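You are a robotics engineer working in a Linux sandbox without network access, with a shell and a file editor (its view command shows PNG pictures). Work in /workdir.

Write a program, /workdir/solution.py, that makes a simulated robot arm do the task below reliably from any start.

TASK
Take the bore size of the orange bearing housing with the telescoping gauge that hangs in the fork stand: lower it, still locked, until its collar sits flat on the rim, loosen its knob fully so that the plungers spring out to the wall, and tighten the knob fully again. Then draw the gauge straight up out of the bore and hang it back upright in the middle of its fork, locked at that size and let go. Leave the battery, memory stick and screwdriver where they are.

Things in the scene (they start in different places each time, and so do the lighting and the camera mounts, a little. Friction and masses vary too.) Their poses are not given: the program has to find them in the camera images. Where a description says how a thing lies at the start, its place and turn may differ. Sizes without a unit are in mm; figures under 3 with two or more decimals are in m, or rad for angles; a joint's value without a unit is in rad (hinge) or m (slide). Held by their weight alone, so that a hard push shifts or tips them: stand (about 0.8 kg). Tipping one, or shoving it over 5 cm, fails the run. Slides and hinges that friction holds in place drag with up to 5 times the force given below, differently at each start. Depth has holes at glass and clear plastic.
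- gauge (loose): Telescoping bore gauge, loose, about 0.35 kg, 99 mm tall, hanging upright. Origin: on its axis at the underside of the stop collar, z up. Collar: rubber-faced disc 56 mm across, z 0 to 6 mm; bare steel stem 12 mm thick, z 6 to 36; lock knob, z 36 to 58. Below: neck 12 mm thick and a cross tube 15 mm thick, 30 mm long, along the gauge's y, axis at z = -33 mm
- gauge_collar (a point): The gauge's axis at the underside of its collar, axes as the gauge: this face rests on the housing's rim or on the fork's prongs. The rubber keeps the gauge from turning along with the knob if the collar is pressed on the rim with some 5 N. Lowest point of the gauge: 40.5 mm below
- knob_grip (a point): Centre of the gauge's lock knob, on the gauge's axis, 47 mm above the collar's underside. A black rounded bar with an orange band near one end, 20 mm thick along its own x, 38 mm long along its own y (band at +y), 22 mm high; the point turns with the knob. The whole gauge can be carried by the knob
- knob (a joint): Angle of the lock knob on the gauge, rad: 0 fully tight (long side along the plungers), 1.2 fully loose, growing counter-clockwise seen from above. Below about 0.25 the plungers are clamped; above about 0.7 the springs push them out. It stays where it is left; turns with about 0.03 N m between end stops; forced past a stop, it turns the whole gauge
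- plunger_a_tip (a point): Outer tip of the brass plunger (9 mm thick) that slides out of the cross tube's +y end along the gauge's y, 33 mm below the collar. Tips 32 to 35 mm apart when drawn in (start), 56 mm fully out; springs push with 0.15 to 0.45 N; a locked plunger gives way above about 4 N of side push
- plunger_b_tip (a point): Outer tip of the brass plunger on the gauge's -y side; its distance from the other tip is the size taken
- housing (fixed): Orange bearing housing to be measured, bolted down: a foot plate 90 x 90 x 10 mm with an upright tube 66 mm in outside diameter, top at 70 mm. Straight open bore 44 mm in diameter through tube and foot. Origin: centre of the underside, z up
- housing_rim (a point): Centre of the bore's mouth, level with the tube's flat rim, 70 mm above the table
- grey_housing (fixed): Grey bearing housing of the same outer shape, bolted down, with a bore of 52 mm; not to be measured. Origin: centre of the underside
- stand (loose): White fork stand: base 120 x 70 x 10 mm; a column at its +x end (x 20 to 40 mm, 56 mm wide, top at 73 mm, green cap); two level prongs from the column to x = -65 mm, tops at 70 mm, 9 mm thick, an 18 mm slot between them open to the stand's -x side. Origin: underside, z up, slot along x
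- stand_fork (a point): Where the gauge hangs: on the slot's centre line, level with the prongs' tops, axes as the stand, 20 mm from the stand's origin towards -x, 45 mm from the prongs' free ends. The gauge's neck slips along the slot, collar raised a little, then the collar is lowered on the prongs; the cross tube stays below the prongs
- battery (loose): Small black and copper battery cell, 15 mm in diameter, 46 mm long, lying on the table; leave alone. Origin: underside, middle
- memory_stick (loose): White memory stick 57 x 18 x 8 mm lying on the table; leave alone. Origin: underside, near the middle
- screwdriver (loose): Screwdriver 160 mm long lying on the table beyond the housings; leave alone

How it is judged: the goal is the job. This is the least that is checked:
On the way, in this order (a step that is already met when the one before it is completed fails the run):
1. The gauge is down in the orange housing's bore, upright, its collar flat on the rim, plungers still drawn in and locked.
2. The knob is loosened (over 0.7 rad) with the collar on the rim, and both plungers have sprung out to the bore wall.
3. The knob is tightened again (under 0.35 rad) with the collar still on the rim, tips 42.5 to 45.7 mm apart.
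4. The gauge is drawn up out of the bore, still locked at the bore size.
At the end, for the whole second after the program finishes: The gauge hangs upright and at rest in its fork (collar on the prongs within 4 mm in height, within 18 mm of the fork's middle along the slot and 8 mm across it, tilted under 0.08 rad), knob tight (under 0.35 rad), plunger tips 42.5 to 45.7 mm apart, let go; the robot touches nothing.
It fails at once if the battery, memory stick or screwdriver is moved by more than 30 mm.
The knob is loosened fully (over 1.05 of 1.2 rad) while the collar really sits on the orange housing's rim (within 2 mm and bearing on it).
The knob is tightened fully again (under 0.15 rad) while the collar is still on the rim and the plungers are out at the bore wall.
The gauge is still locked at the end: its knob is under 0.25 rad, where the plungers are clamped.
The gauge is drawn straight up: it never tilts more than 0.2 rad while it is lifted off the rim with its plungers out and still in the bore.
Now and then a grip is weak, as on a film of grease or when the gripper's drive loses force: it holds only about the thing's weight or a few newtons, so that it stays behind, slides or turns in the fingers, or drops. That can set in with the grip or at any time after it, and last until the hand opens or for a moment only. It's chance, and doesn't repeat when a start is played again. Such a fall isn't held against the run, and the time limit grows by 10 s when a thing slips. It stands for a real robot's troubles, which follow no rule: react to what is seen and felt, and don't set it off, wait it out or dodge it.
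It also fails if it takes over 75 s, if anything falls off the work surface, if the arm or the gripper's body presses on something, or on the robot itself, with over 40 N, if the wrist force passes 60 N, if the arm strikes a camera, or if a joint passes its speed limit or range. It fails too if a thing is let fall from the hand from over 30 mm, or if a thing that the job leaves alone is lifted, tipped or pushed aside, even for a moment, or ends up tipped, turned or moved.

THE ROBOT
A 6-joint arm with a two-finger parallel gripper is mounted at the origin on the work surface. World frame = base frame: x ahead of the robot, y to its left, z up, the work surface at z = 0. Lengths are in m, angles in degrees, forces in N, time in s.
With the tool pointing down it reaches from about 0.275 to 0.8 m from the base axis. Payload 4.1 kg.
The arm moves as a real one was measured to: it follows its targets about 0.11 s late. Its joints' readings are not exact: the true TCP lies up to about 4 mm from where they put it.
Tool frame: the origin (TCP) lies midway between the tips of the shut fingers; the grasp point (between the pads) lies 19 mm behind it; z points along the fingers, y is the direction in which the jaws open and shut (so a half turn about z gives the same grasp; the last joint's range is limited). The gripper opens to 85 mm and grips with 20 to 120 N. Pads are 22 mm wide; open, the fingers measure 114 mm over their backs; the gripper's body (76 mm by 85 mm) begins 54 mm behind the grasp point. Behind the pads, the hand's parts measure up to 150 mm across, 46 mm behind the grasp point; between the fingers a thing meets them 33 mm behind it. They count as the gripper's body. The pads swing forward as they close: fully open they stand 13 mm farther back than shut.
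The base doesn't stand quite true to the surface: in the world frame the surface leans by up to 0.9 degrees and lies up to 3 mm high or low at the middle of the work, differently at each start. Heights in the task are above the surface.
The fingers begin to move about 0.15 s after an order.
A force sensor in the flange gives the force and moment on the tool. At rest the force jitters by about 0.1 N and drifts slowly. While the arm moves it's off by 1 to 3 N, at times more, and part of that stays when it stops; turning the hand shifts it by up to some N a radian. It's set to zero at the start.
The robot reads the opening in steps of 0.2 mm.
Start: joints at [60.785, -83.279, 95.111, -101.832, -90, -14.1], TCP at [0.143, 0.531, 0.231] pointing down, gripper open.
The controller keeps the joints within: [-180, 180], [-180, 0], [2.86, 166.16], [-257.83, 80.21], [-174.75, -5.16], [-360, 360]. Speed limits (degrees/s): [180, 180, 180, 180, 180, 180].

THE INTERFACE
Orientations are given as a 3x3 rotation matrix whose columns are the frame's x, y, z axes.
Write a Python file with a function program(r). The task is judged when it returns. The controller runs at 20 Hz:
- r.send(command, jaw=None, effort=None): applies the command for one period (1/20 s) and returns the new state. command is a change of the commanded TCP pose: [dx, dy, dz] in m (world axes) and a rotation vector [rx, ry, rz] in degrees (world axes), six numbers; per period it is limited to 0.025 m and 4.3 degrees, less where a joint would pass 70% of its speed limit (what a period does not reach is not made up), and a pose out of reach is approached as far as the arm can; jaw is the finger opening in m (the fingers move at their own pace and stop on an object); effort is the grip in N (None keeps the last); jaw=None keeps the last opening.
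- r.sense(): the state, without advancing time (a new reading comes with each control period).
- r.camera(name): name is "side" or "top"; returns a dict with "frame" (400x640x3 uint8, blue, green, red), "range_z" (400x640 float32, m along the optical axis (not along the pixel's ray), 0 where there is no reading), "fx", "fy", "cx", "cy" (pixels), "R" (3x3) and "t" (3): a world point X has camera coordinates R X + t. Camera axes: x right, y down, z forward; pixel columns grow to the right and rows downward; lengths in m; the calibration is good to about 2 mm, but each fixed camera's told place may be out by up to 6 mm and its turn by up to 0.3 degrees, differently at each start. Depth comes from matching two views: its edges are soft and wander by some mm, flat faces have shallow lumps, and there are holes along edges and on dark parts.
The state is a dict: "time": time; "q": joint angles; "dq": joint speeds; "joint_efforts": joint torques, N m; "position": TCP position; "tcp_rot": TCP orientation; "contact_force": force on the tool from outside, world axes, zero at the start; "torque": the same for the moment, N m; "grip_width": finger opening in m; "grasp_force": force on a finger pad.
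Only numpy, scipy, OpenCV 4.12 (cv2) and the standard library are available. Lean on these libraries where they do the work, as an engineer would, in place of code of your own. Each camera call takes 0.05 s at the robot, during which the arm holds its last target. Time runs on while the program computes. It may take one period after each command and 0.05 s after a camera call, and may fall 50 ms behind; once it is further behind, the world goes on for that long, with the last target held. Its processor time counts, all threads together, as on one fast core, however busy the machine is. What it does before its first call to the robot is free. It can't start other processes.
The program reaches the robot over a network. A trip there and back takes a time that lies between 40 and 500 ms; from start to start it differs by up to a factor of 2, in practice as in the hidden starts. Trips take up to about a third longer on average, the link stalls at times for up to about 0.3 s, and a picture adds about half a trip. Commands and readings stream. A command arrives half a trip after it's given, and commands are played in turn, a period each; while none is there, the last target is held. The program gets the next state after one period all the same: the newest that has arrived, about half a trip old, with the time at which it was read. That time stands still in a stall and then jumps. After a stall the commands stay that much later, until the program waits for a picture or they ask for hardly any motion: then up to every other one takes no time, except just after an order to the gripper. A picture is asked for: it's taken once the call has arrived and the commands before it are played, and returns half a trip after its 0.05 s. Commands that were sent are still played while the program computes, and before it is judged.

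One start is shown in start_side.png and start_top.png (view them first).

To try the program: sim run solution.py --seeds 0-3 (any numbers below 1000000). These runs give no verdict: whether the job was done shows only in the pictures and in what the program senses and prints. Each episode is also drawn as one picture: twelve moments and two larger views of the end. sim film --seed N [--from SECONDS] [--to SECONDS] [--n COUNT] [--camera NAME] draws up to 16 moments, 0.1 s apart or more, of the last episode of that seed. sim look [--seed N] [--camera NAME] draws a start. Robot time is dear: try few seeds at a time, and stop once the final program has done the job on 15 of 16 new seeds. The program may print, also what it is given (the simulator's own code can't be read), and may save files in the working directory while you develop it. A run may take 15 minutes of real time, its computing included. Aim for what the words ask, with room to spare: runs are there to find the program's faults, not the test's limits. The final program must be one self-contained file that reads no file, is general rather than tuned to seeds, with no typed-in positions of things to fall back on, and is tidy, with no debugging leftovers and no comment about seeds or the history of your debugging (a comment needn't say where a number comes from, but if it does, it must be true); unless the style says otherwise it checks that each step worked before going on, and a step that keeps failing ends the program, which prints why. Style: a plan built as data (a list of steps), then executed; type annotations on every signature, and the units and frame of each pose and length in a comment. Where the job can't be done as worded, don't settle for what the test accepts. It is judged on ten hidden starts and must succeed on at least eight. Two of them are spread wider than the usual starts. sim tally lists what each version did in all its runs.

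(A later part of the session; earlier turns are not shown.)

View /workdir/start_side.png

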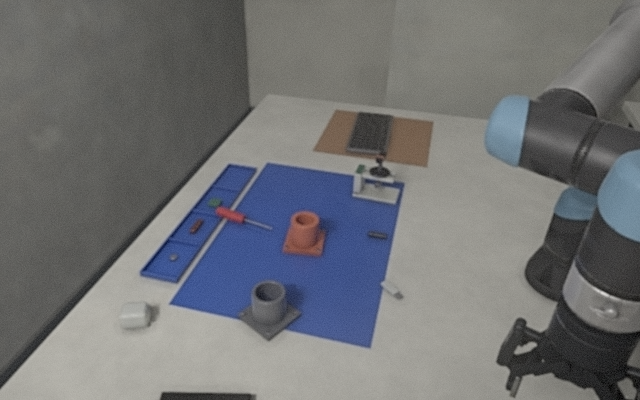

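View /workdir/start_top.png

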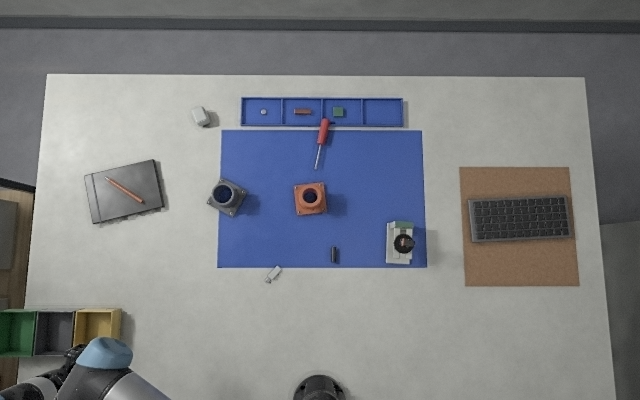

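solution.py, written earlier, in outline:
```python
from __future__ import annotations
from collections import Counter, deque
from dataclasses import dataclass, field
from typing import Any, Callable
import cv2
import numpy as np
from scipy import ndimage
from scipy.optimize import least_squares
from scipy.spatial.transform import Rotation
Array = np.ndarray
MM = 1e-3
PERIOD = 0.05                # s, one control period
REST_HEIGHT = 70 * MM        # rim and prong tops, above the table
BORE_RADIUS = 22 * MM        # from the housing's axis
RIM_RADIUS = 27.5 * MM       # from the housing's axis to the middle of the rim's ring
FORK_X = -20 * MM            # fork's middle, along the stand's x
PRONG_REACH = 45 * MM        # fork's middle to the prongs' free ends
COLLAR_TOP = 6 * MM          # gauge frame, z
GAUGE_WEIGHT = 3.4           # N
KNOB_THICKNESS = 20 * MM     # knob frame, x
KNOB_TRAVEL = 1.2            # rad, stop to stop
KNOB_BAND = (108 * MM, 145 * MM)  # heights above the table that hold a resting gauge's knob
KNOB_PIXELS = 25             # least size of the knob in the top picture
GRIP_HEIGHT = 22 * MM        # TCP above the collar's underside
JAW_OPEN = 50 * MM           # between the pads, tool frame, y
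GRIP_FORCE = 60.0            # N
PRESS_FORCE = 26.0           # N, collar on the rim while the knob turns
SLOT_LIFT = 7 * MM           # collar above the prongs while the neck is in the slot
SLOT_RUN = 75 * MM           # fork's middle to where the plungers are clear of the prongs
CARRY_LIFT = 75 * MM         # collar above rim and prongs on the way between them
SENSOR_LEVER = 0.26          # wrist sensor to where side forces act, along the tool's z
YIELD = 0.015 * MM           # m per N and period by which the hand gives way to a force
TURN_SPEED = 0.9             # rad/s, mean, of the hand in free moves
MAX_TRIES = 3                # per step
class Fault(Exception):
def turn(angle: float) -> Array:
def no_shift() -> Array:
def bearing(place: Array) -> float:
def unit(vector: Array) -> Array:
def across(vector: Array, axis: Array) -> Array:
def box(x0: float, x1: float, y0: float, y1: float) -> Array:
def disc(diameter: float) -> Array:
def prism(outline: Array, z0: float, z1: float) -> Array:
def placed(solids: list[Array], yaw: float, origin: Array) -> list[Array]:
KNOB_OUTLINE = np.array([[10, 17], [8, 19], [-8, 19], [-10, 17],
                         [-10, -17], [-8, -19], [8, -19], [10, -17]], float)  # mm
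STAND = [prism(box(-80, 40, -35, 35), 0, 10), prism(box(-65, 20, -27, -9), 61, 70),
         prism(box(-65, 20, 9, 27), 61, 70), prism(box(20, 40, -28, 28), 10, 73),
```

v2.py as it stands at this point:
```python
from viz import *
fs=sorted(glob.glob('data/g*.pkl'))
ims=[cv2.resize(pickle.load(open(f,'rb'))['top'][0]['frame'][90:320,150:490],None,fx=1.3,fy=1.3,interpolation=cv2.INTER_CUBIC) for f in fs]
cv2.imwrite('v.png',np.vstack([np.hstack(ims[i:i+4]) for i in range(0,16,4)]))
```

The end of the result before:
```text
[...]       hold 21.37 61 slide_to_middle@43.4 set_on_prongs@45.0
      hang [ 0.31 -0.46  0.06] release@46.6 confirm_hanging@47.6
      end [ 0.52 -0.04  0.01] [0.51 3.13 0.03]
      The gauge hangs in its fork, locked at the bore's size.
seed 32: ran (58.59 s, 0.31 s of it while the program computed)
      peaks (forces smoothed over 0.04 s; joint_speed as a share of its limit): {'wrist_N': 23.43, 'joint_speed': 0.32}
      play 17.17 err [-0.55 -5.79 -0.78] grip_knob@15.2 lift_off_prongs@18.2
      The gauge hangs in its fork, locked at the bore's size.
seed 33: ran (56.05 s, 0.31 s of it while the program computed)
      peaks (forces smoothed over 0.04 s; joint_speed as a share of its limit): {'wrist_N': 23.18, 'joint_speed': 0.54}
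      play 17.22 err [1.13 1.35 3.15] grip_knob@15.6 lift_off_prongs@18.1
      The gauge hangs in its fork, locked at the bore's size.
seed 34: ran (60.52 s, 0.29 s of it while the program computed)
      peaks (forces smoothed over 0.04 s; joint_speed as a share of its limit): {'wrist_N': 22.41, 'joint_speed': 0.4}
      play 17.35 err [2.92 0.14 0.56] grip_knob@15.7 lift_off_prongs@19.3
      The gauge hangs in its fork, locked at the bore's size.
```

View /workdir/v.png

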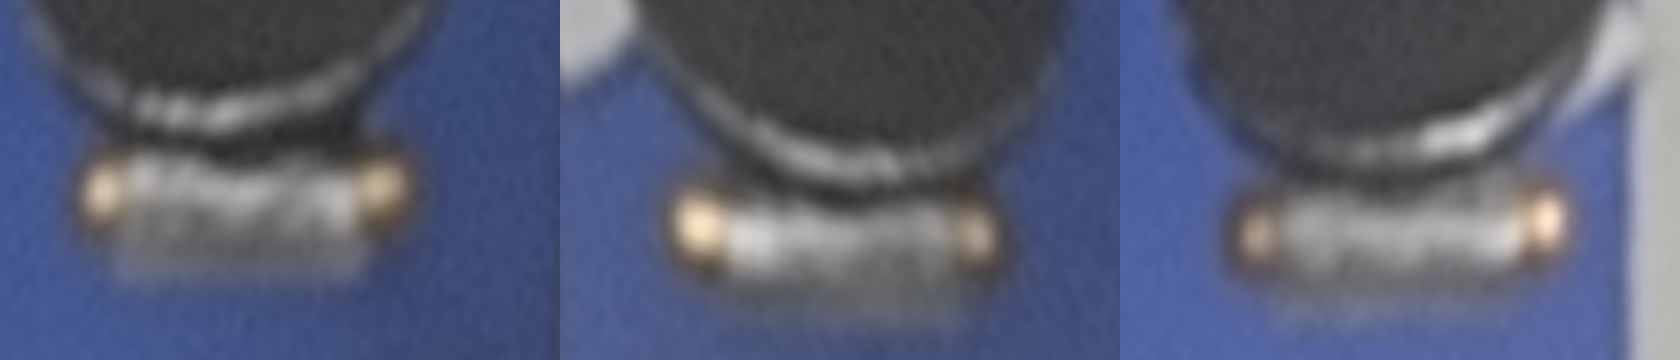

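```bash
cd /workdir; grep -c DBG solution.py; sim run solution.py --seeds 100-107 | grep -v "printed:"
```

```text
0
seed 100: ran (50.76 s, 0.18 s of it while the program computed)
  peaks (forces smoothed over 0.04 s; joint_speed as a share of its limit): {'wrist_N': 24.83, 'joint_speed': 0.32}
    The knob is tight again, 1.23 rad from its loose stop.
    The gauge hangs in its fork, locked at the bore's size.
seed 101: ran (50.99 s, 0.1 s of it while the program computed)
  peaks (forces smoothed over 0.04 s; joint_speed as a share of its limit): {'wrist_N': 25.09, 'joint_speed': 0.36}
    The knob is tight again, 1.23 rad from its loose stop.
    The gauge hangs in its fork, locked at the bore's size.
seed 102: ran (51.03 s, 0.07 s of it while the program computed)
  peaks (forces smoothed over 0.04 s; joint_speed as a share of its limit): {'wrist_N': 22.23, 'joint_speed': 0.34}
    The knob is tight again, 1.23 rad from its loose stop.
    The gauge hangs in its fork, locked at the bore's size.
seed 103: ran (52.57 s, 0.11 s of it while the program computed)
  peaks (forces smoothed over 0.04 s; joint_speed as a share of its limit): {'wrist_N': 27.14, 'joint_speed': 0.43}
    The knob is tight again, 1.24 rad from its loose stop.
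    The gauge hangs in its fork, locked at the bore's size.
seed 104: ran (50.41 s, 0.18 s of it while the program computed)
  peaks (forces smoothed over 0.04 s; joint_speed as a share of its limit): {'wrist_N': 26.8, 'joint_speed': 0.31}
    The knob is tight again, 1.23 rad from its loose stop.
    The gauge hangs in its fork, locked at the bore's size.
seed 105: ran (49.98 s, 0.13 s of it while the program computed)
  peaks (forces smoothed over 0.04 s; joint_speed as a share of its limit): {'wrist_N': 26.37, 'joint_speed': 0.41}
    The knob is tight again, 1.24 rad from its loose stop.
    The gauge hangs in its fork, locked at the bore's size.
seed 106: ran (53.54 s, 0.14 s of it while the program computed)
  peaks (forces smoothed over 0.04 s; joint_speed as a share of its limit): {'wrist_N': 24.0, 'joint_speed': 0.24}
    The knob is tight again, 1.23 rad from its loose stop.
    The gauge hangs in its fork, locked at the bore's size.
seed 107: ran (49.49 s, 0.21 s of it while the program computed)
  peaks (forces smoothed over 0.04 s; joint_speed as a share of its limit): {'wrist_N': 28.36, 'joint_speed': 0.57}
    The knob is tight again, 1.23 rad from its loose stop.
    The gauge hangs in its fork, locked at the bore's size.
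seed 100 drawn, picture: /workdir/pics/film_63_100.png
seed 101 drawn, picture: /workdir/pics/film_63_101.png
seed 102 drawn, picture: /workdir/pics/film_63_102.png
seed 103 drawn, picture: /workdir/pics/film_63_103.png
seed 104 drawn, picture: /workdir/pics/film_63_104.png
seed 105 drawn, picture: /workdir/pics/film_63_105.png
seed 106 drawn, picture: /workdir/pics/film_63_106.png
seed 107 drawn, picture: /workdir/pics/film_63_107.png
8 run
```

```bash
cd /workdir; sim run solution.py --seeds 108-115 | grep -vE "printed:|drawn"; python3 - <<'E'
import cv2,glob,numpy as np
T=[]
for s in range(100,116):
    im=cv2.imread(glob.glob(f'pics/film_*_{s}.png')[0]); a=im[675+110:675+330,140:470].copy(); cv2.putText(a,str(s),(3,14),0,.5,(0,0,0)); T.append(cv2.resize(a,None,fx=1.35,fy=1.35,interpolation=cv2.INTER_CUBIC))
cv2.imwrite('v.png',np.vstack([np.hstack(T[i:i+4]) for i in range(0,16,4)]))
E
```

View /workdir/v.png

View /workdir/pics/film_63_107.png

```text
seed 108: ran (49.39 s, 0.1 s of it while the program computed)
  peaks (forces smoothed over 0.04 s; joint_speed as a share of its limit): {'wrist_N': 32.28, 'joint_speed': 0.48}
    The knob is tight again, 1.23 rad from its loose stop.
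    The gauge hangs in its fork, locked at the bore's size.
seed 109: ran (52.26 s, 0.16 s of it while the program computed)
  peaks (forces smoothed over 0.04 s; joint_speed as a share of its limit): {'wrist_N': 23.47, 'joint_speed': 0.31}
    The knob is tight again, 1.23 rad from its loose stop.
    The gauge hangs in its fork, locked at the bore's size.
seed 110: ran (52.5 s, 0.17 s of it while the program computed)
  peaks (forces smoothed over 0.04 s; joint_speed as a share of its limit): {'wrist_N': 23.95, 'joint_speed': 0.4}
    The knob is tight again, 1.23 rad from its loose stop.
    The gauge hangs in its fork, locked at the bore's size.
seed 111: ran (54.6 s, 0.12 s of it while the program computed)
  peaks (forces smoothed over 0.04 s; joint_speed as a share of its limit): {'wrist_N': 25.12, 'joint_speed': 0.47}
    The knob is tight again, 1.24 rad from its loose stop.
    The gauge hangs in its fork, locked at the bore's size.
seed 112: ran (50.38 s, 0.21 s of it while the program computed)
  peaks (forces smoothed over 0.04 s; joint_speed as a share of its limit): {'wrist_N': 26.02, 'joint_speed': 0.31}
    The knob is tight again, 1.23 rad from its loose stop.
    The gauge hangs in its fork, locked at the bore's size.
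seed 113: ran (48.91 s, 0.17 s of it while the program computed)
  peaks (forces smoothed over 0.04 s; joint_speed as a share of its limit): {'wrist_N': 22.03, 'joint_speed': 0.32}
    The knob is tight again, 1.24 rad from its loose stop.
    The gauge hangs in its fork, locked at the bore's size.
seed 114: ran (51.98 s, 0.22 s of it while the program computed)
  peaks (forces smoothed over 0.04 s; joint_speed as a share of its limit): {'wrist_N': 24.06, 'joint_speed': 0.41}
    The knob is tight again, 1.22 rad from its loose stop.
    The gauge hangs in its fork, locked at the bore's size.
seed 115: ran (52.5 s, 0.13 s of it while the program computed)
  peaks (forces smoothed over 0.04 s; joint_speed as a share of its limit): {'wrist_N': 23.26, 'joint_speed': 0.41}
    The knob is tight again, 1.23 rad from its loose stop.
    The gauge hangs in its fork, locked at the bore's size.
8 run
```

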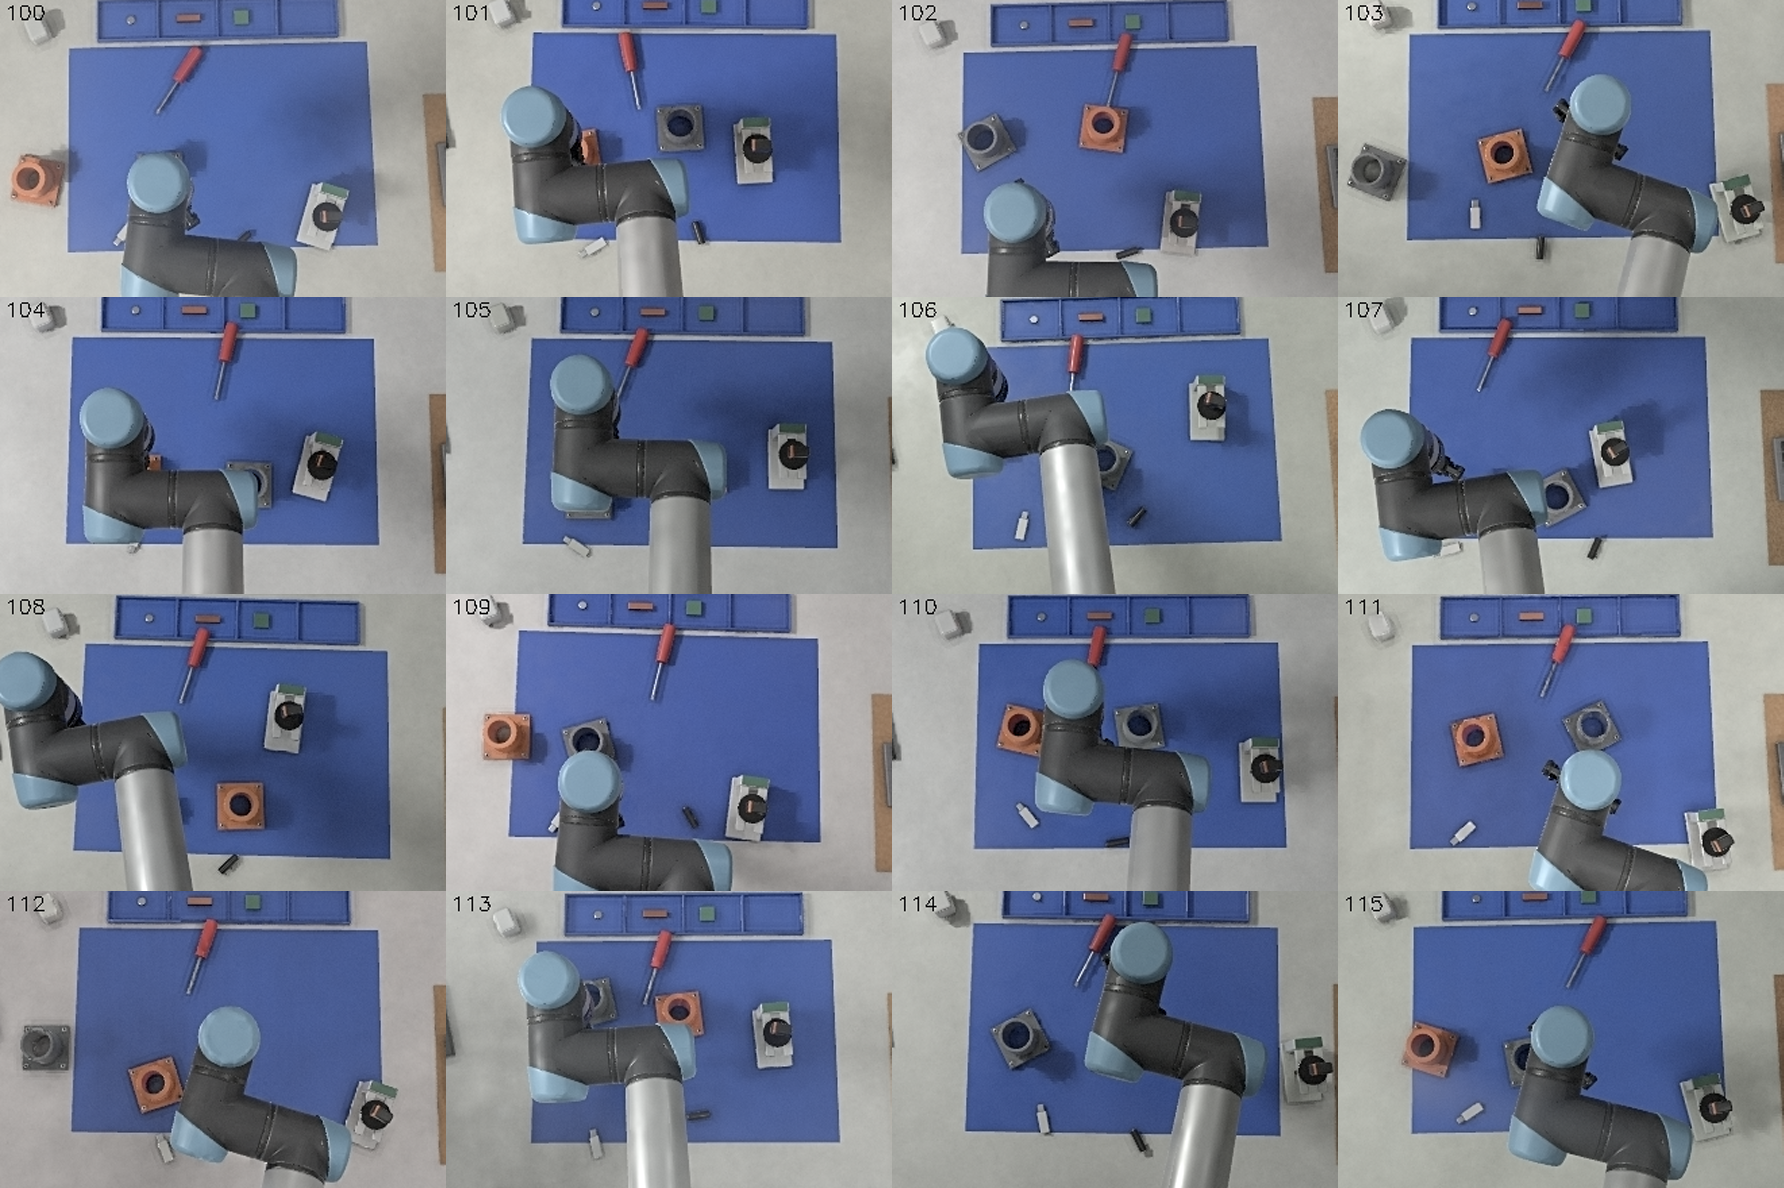

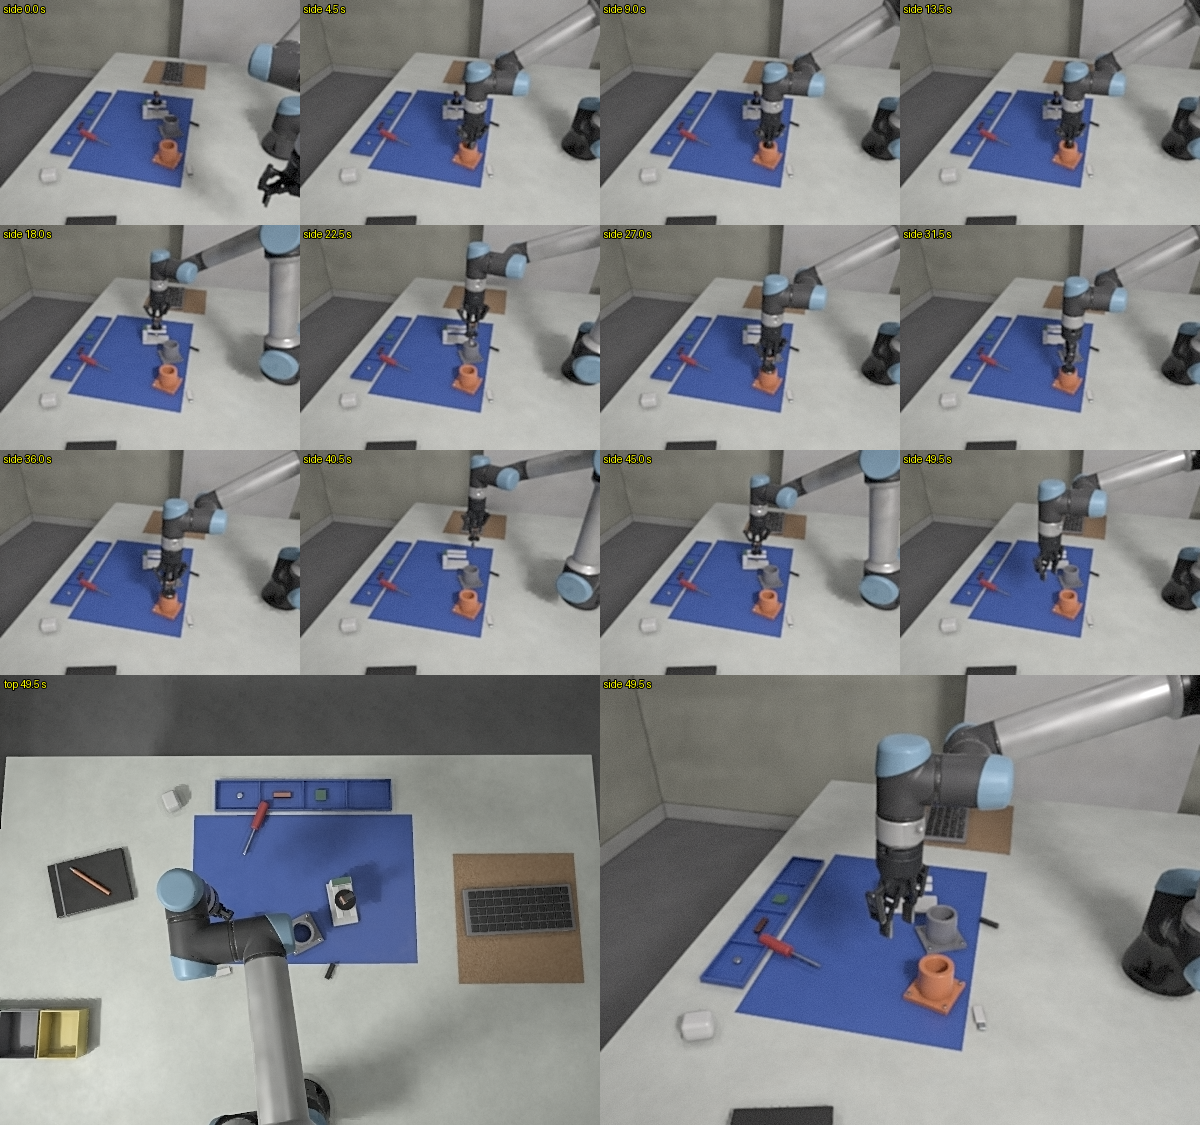

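```bash
cd /workdir; cat > t9.py <<'E'
import solution as S,pickle,glob,numpy as np,cv2,copy
V=[pickle.load(open(f,'rb'))['top'] for f in sorted(glob.glob('data/g*.pkl'))]
ref=[S.find_fork_and_gauge(S.View(v)) for v in V]
for d in (45,30,15):
    o=[]
    for v,(f0,g0) in zip(V,ref):
        top=S.View(v); u,w=top.project(g0.place+[0,d*1e-3,0]); m=np.zeros((400,640),np.uint8); cv2.ellipse(m,(int(u)-30,int(w)),(30,24),0,0,360,1,-1); m=m>0
        top.image[m]=(190,160,125); top.height[m]=.45; top.cloud[m]=np.nan
        try: f,g=S.find_fork_and_gauge(top); o.append([np.linalg.norm((g.place-f.place)-(g0.place-f0.place))*1e3,np.linalg.norm(g.place-g0.place)*1e3])
        except S.Fault as e: print(e)
    print('wrist edge',d,'mm from the gauge axis: worst change of gauge-in-fork, of gauge (mm)',np.max(o,0).round(1))
E
OMP_NUM_THREADS=1 python3 t9.py; sim tally | tail -8; python3 - <<'E'
import ast
t=ast.parse(open('/workdir/solution.py').read())
print([n.name for n in ast.walk(t) if isinstance(n,ast.FunctionDef) and (n.returns is None or any(a.annotation is None and a.arg!='self' for a in n.args.args))], sum(isinstance(n,ast.Lambda) for n in ast.walk(t)))
E
```

```text
wrist edge 45 mm from the gauge axis: worst change of gauge-in-fork, of gauge (mm) [2.1 0.2]
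wrist edge 30 mm from the gauge axis: worst change of gauge-in-fork, of gauge (mm) [2.1 0.2]
wrist edge 15 mm from the gauge axis: worst change of gauge-in-fork, of gauge (mm) [5.3 5.8]
version 15, dev_H.py: 1 runs, on seeds 15; peak wrist force 32 N, highest fall 0 mm, largest shift of a thing to be left alone 0 mm
version 16, dev_I.py: 1 runs, on seeds 16; peak wrist force 37 N, highest fall 0 mm, largest shift of a thing to be left alone 0 mm
version 17, dev_G.py: 1 runs, on seeds 14; peak wrist force 38 N, highest fall 44 mm, largest shift of a thing to be left alone 0 mm
version 18, dev_I.py: 1 runs, on seeds 16; peak wrist force 36 N, highest fall 63 mm, largest shift of a thing to be left alone 0 mm
version 19, d1.py: 1 runs, on seeds 30; peak wrist force 27 N, highest fall 0 mm, largest shift of a thing to be left alone 0 mm
version 20, d2.py: 1 runs, on seeds 31; peak wrist force 30 N, highest fall 0 mm, largest shift of a thing to be left alone 0 mm
version 21, d3.py: 3 runs, on seeds 32-34; peak wrist force 23 N, highest fall 0 mm, largest shift of a thing to be left alone 0 mm
version 22, solution.py as it stands: 16 runs, on seeds 100-115; peak wrist force 32 N, highest fall 0 mm, largest shift of a thing to be left alone 0 mm
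[] 0
```

```bash
cd /workdir; sim tally | head -16 | cut -c1-190; mkdir -p dev && mv d[123].py dbg.py dev*.py e1*.py t[0-9].py v[0-9].py vi*.py grab.py mot.py wrap.py inj.py off.py show.py spread.py strip.py piv.py pl.py *.sh *.txt v.png v1.png data dev/; rm -rf __pycache__; ls
```

```text
versions 1-10: 35 runs
version 11, dev_E.py: 1 runs, on seeds 12; peak wrist force 22 N, highest fall 81 mm, largest shift of a thing to be left alone 0 mm
version 12, dev.py: 8 runs, on seeds 20-27; peak wrist force 33 N, highest fall 0 mm, largest shift of a thing to be left alone 0 mm
version 13, dev_F.py: 1 runs, on seeds 13; peak wrist force 23 N, highest fall 0 mm, largest shift of a thing to be left alone 0 mm
version 14, dev_G.py: 1 runs, on seeds 14; peak wrist force 38 N, highest fall 0 mm, largest shift of a thing to be left alone 0 mm
version 15, dev_H.py: 1 runs, on seeds 15; peak wrist force 32 N, highest fall 0 mm, largest shift of a thing to be left alone 0 mm
version 16, dev_I.py: 1 runs, on seeds 16; peak wrist force 37 N, highest fall 0 mm, largest shift of a thing to be left alone 0 mm
version 17, dev_G.py: 1 runs, on seeds 14; peak wrist force 38 N, highest fall 44 mm, largest shift of a thing to be left alone 0 mm
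version 18, dev_I.py: 1 runs, on seeds 16; peak wrist force 36 N, highest fall 63 mm, largest shift of a thing to be left alone 0 mm
version 19, d1.py: 1 runs, on seeds 30; peak wrist force 27 N, highest fall 0 mm, largest shift of a thing to be left alone 0 mm
version 20, d2.py: 1 runs, on seeds 31; peak wrist force 30 N, highest fall 0 mm, largest shift of a thing to be left alone 0 mm
version 21, d3.py: 3 runs, on seeds 32-34; peak wrist force 23 N, highest fall 0 mm, largest shift of a thing to be left alone 0 mm
version 22, solution.py as it stands: 16 runs, on seeds 100-115; peak wrist force 32 N, highest fall 0 mm, largest shift of a thing to be left alone 0 mm
dev
pics
solution.py
start_side.png
start_top.png
```

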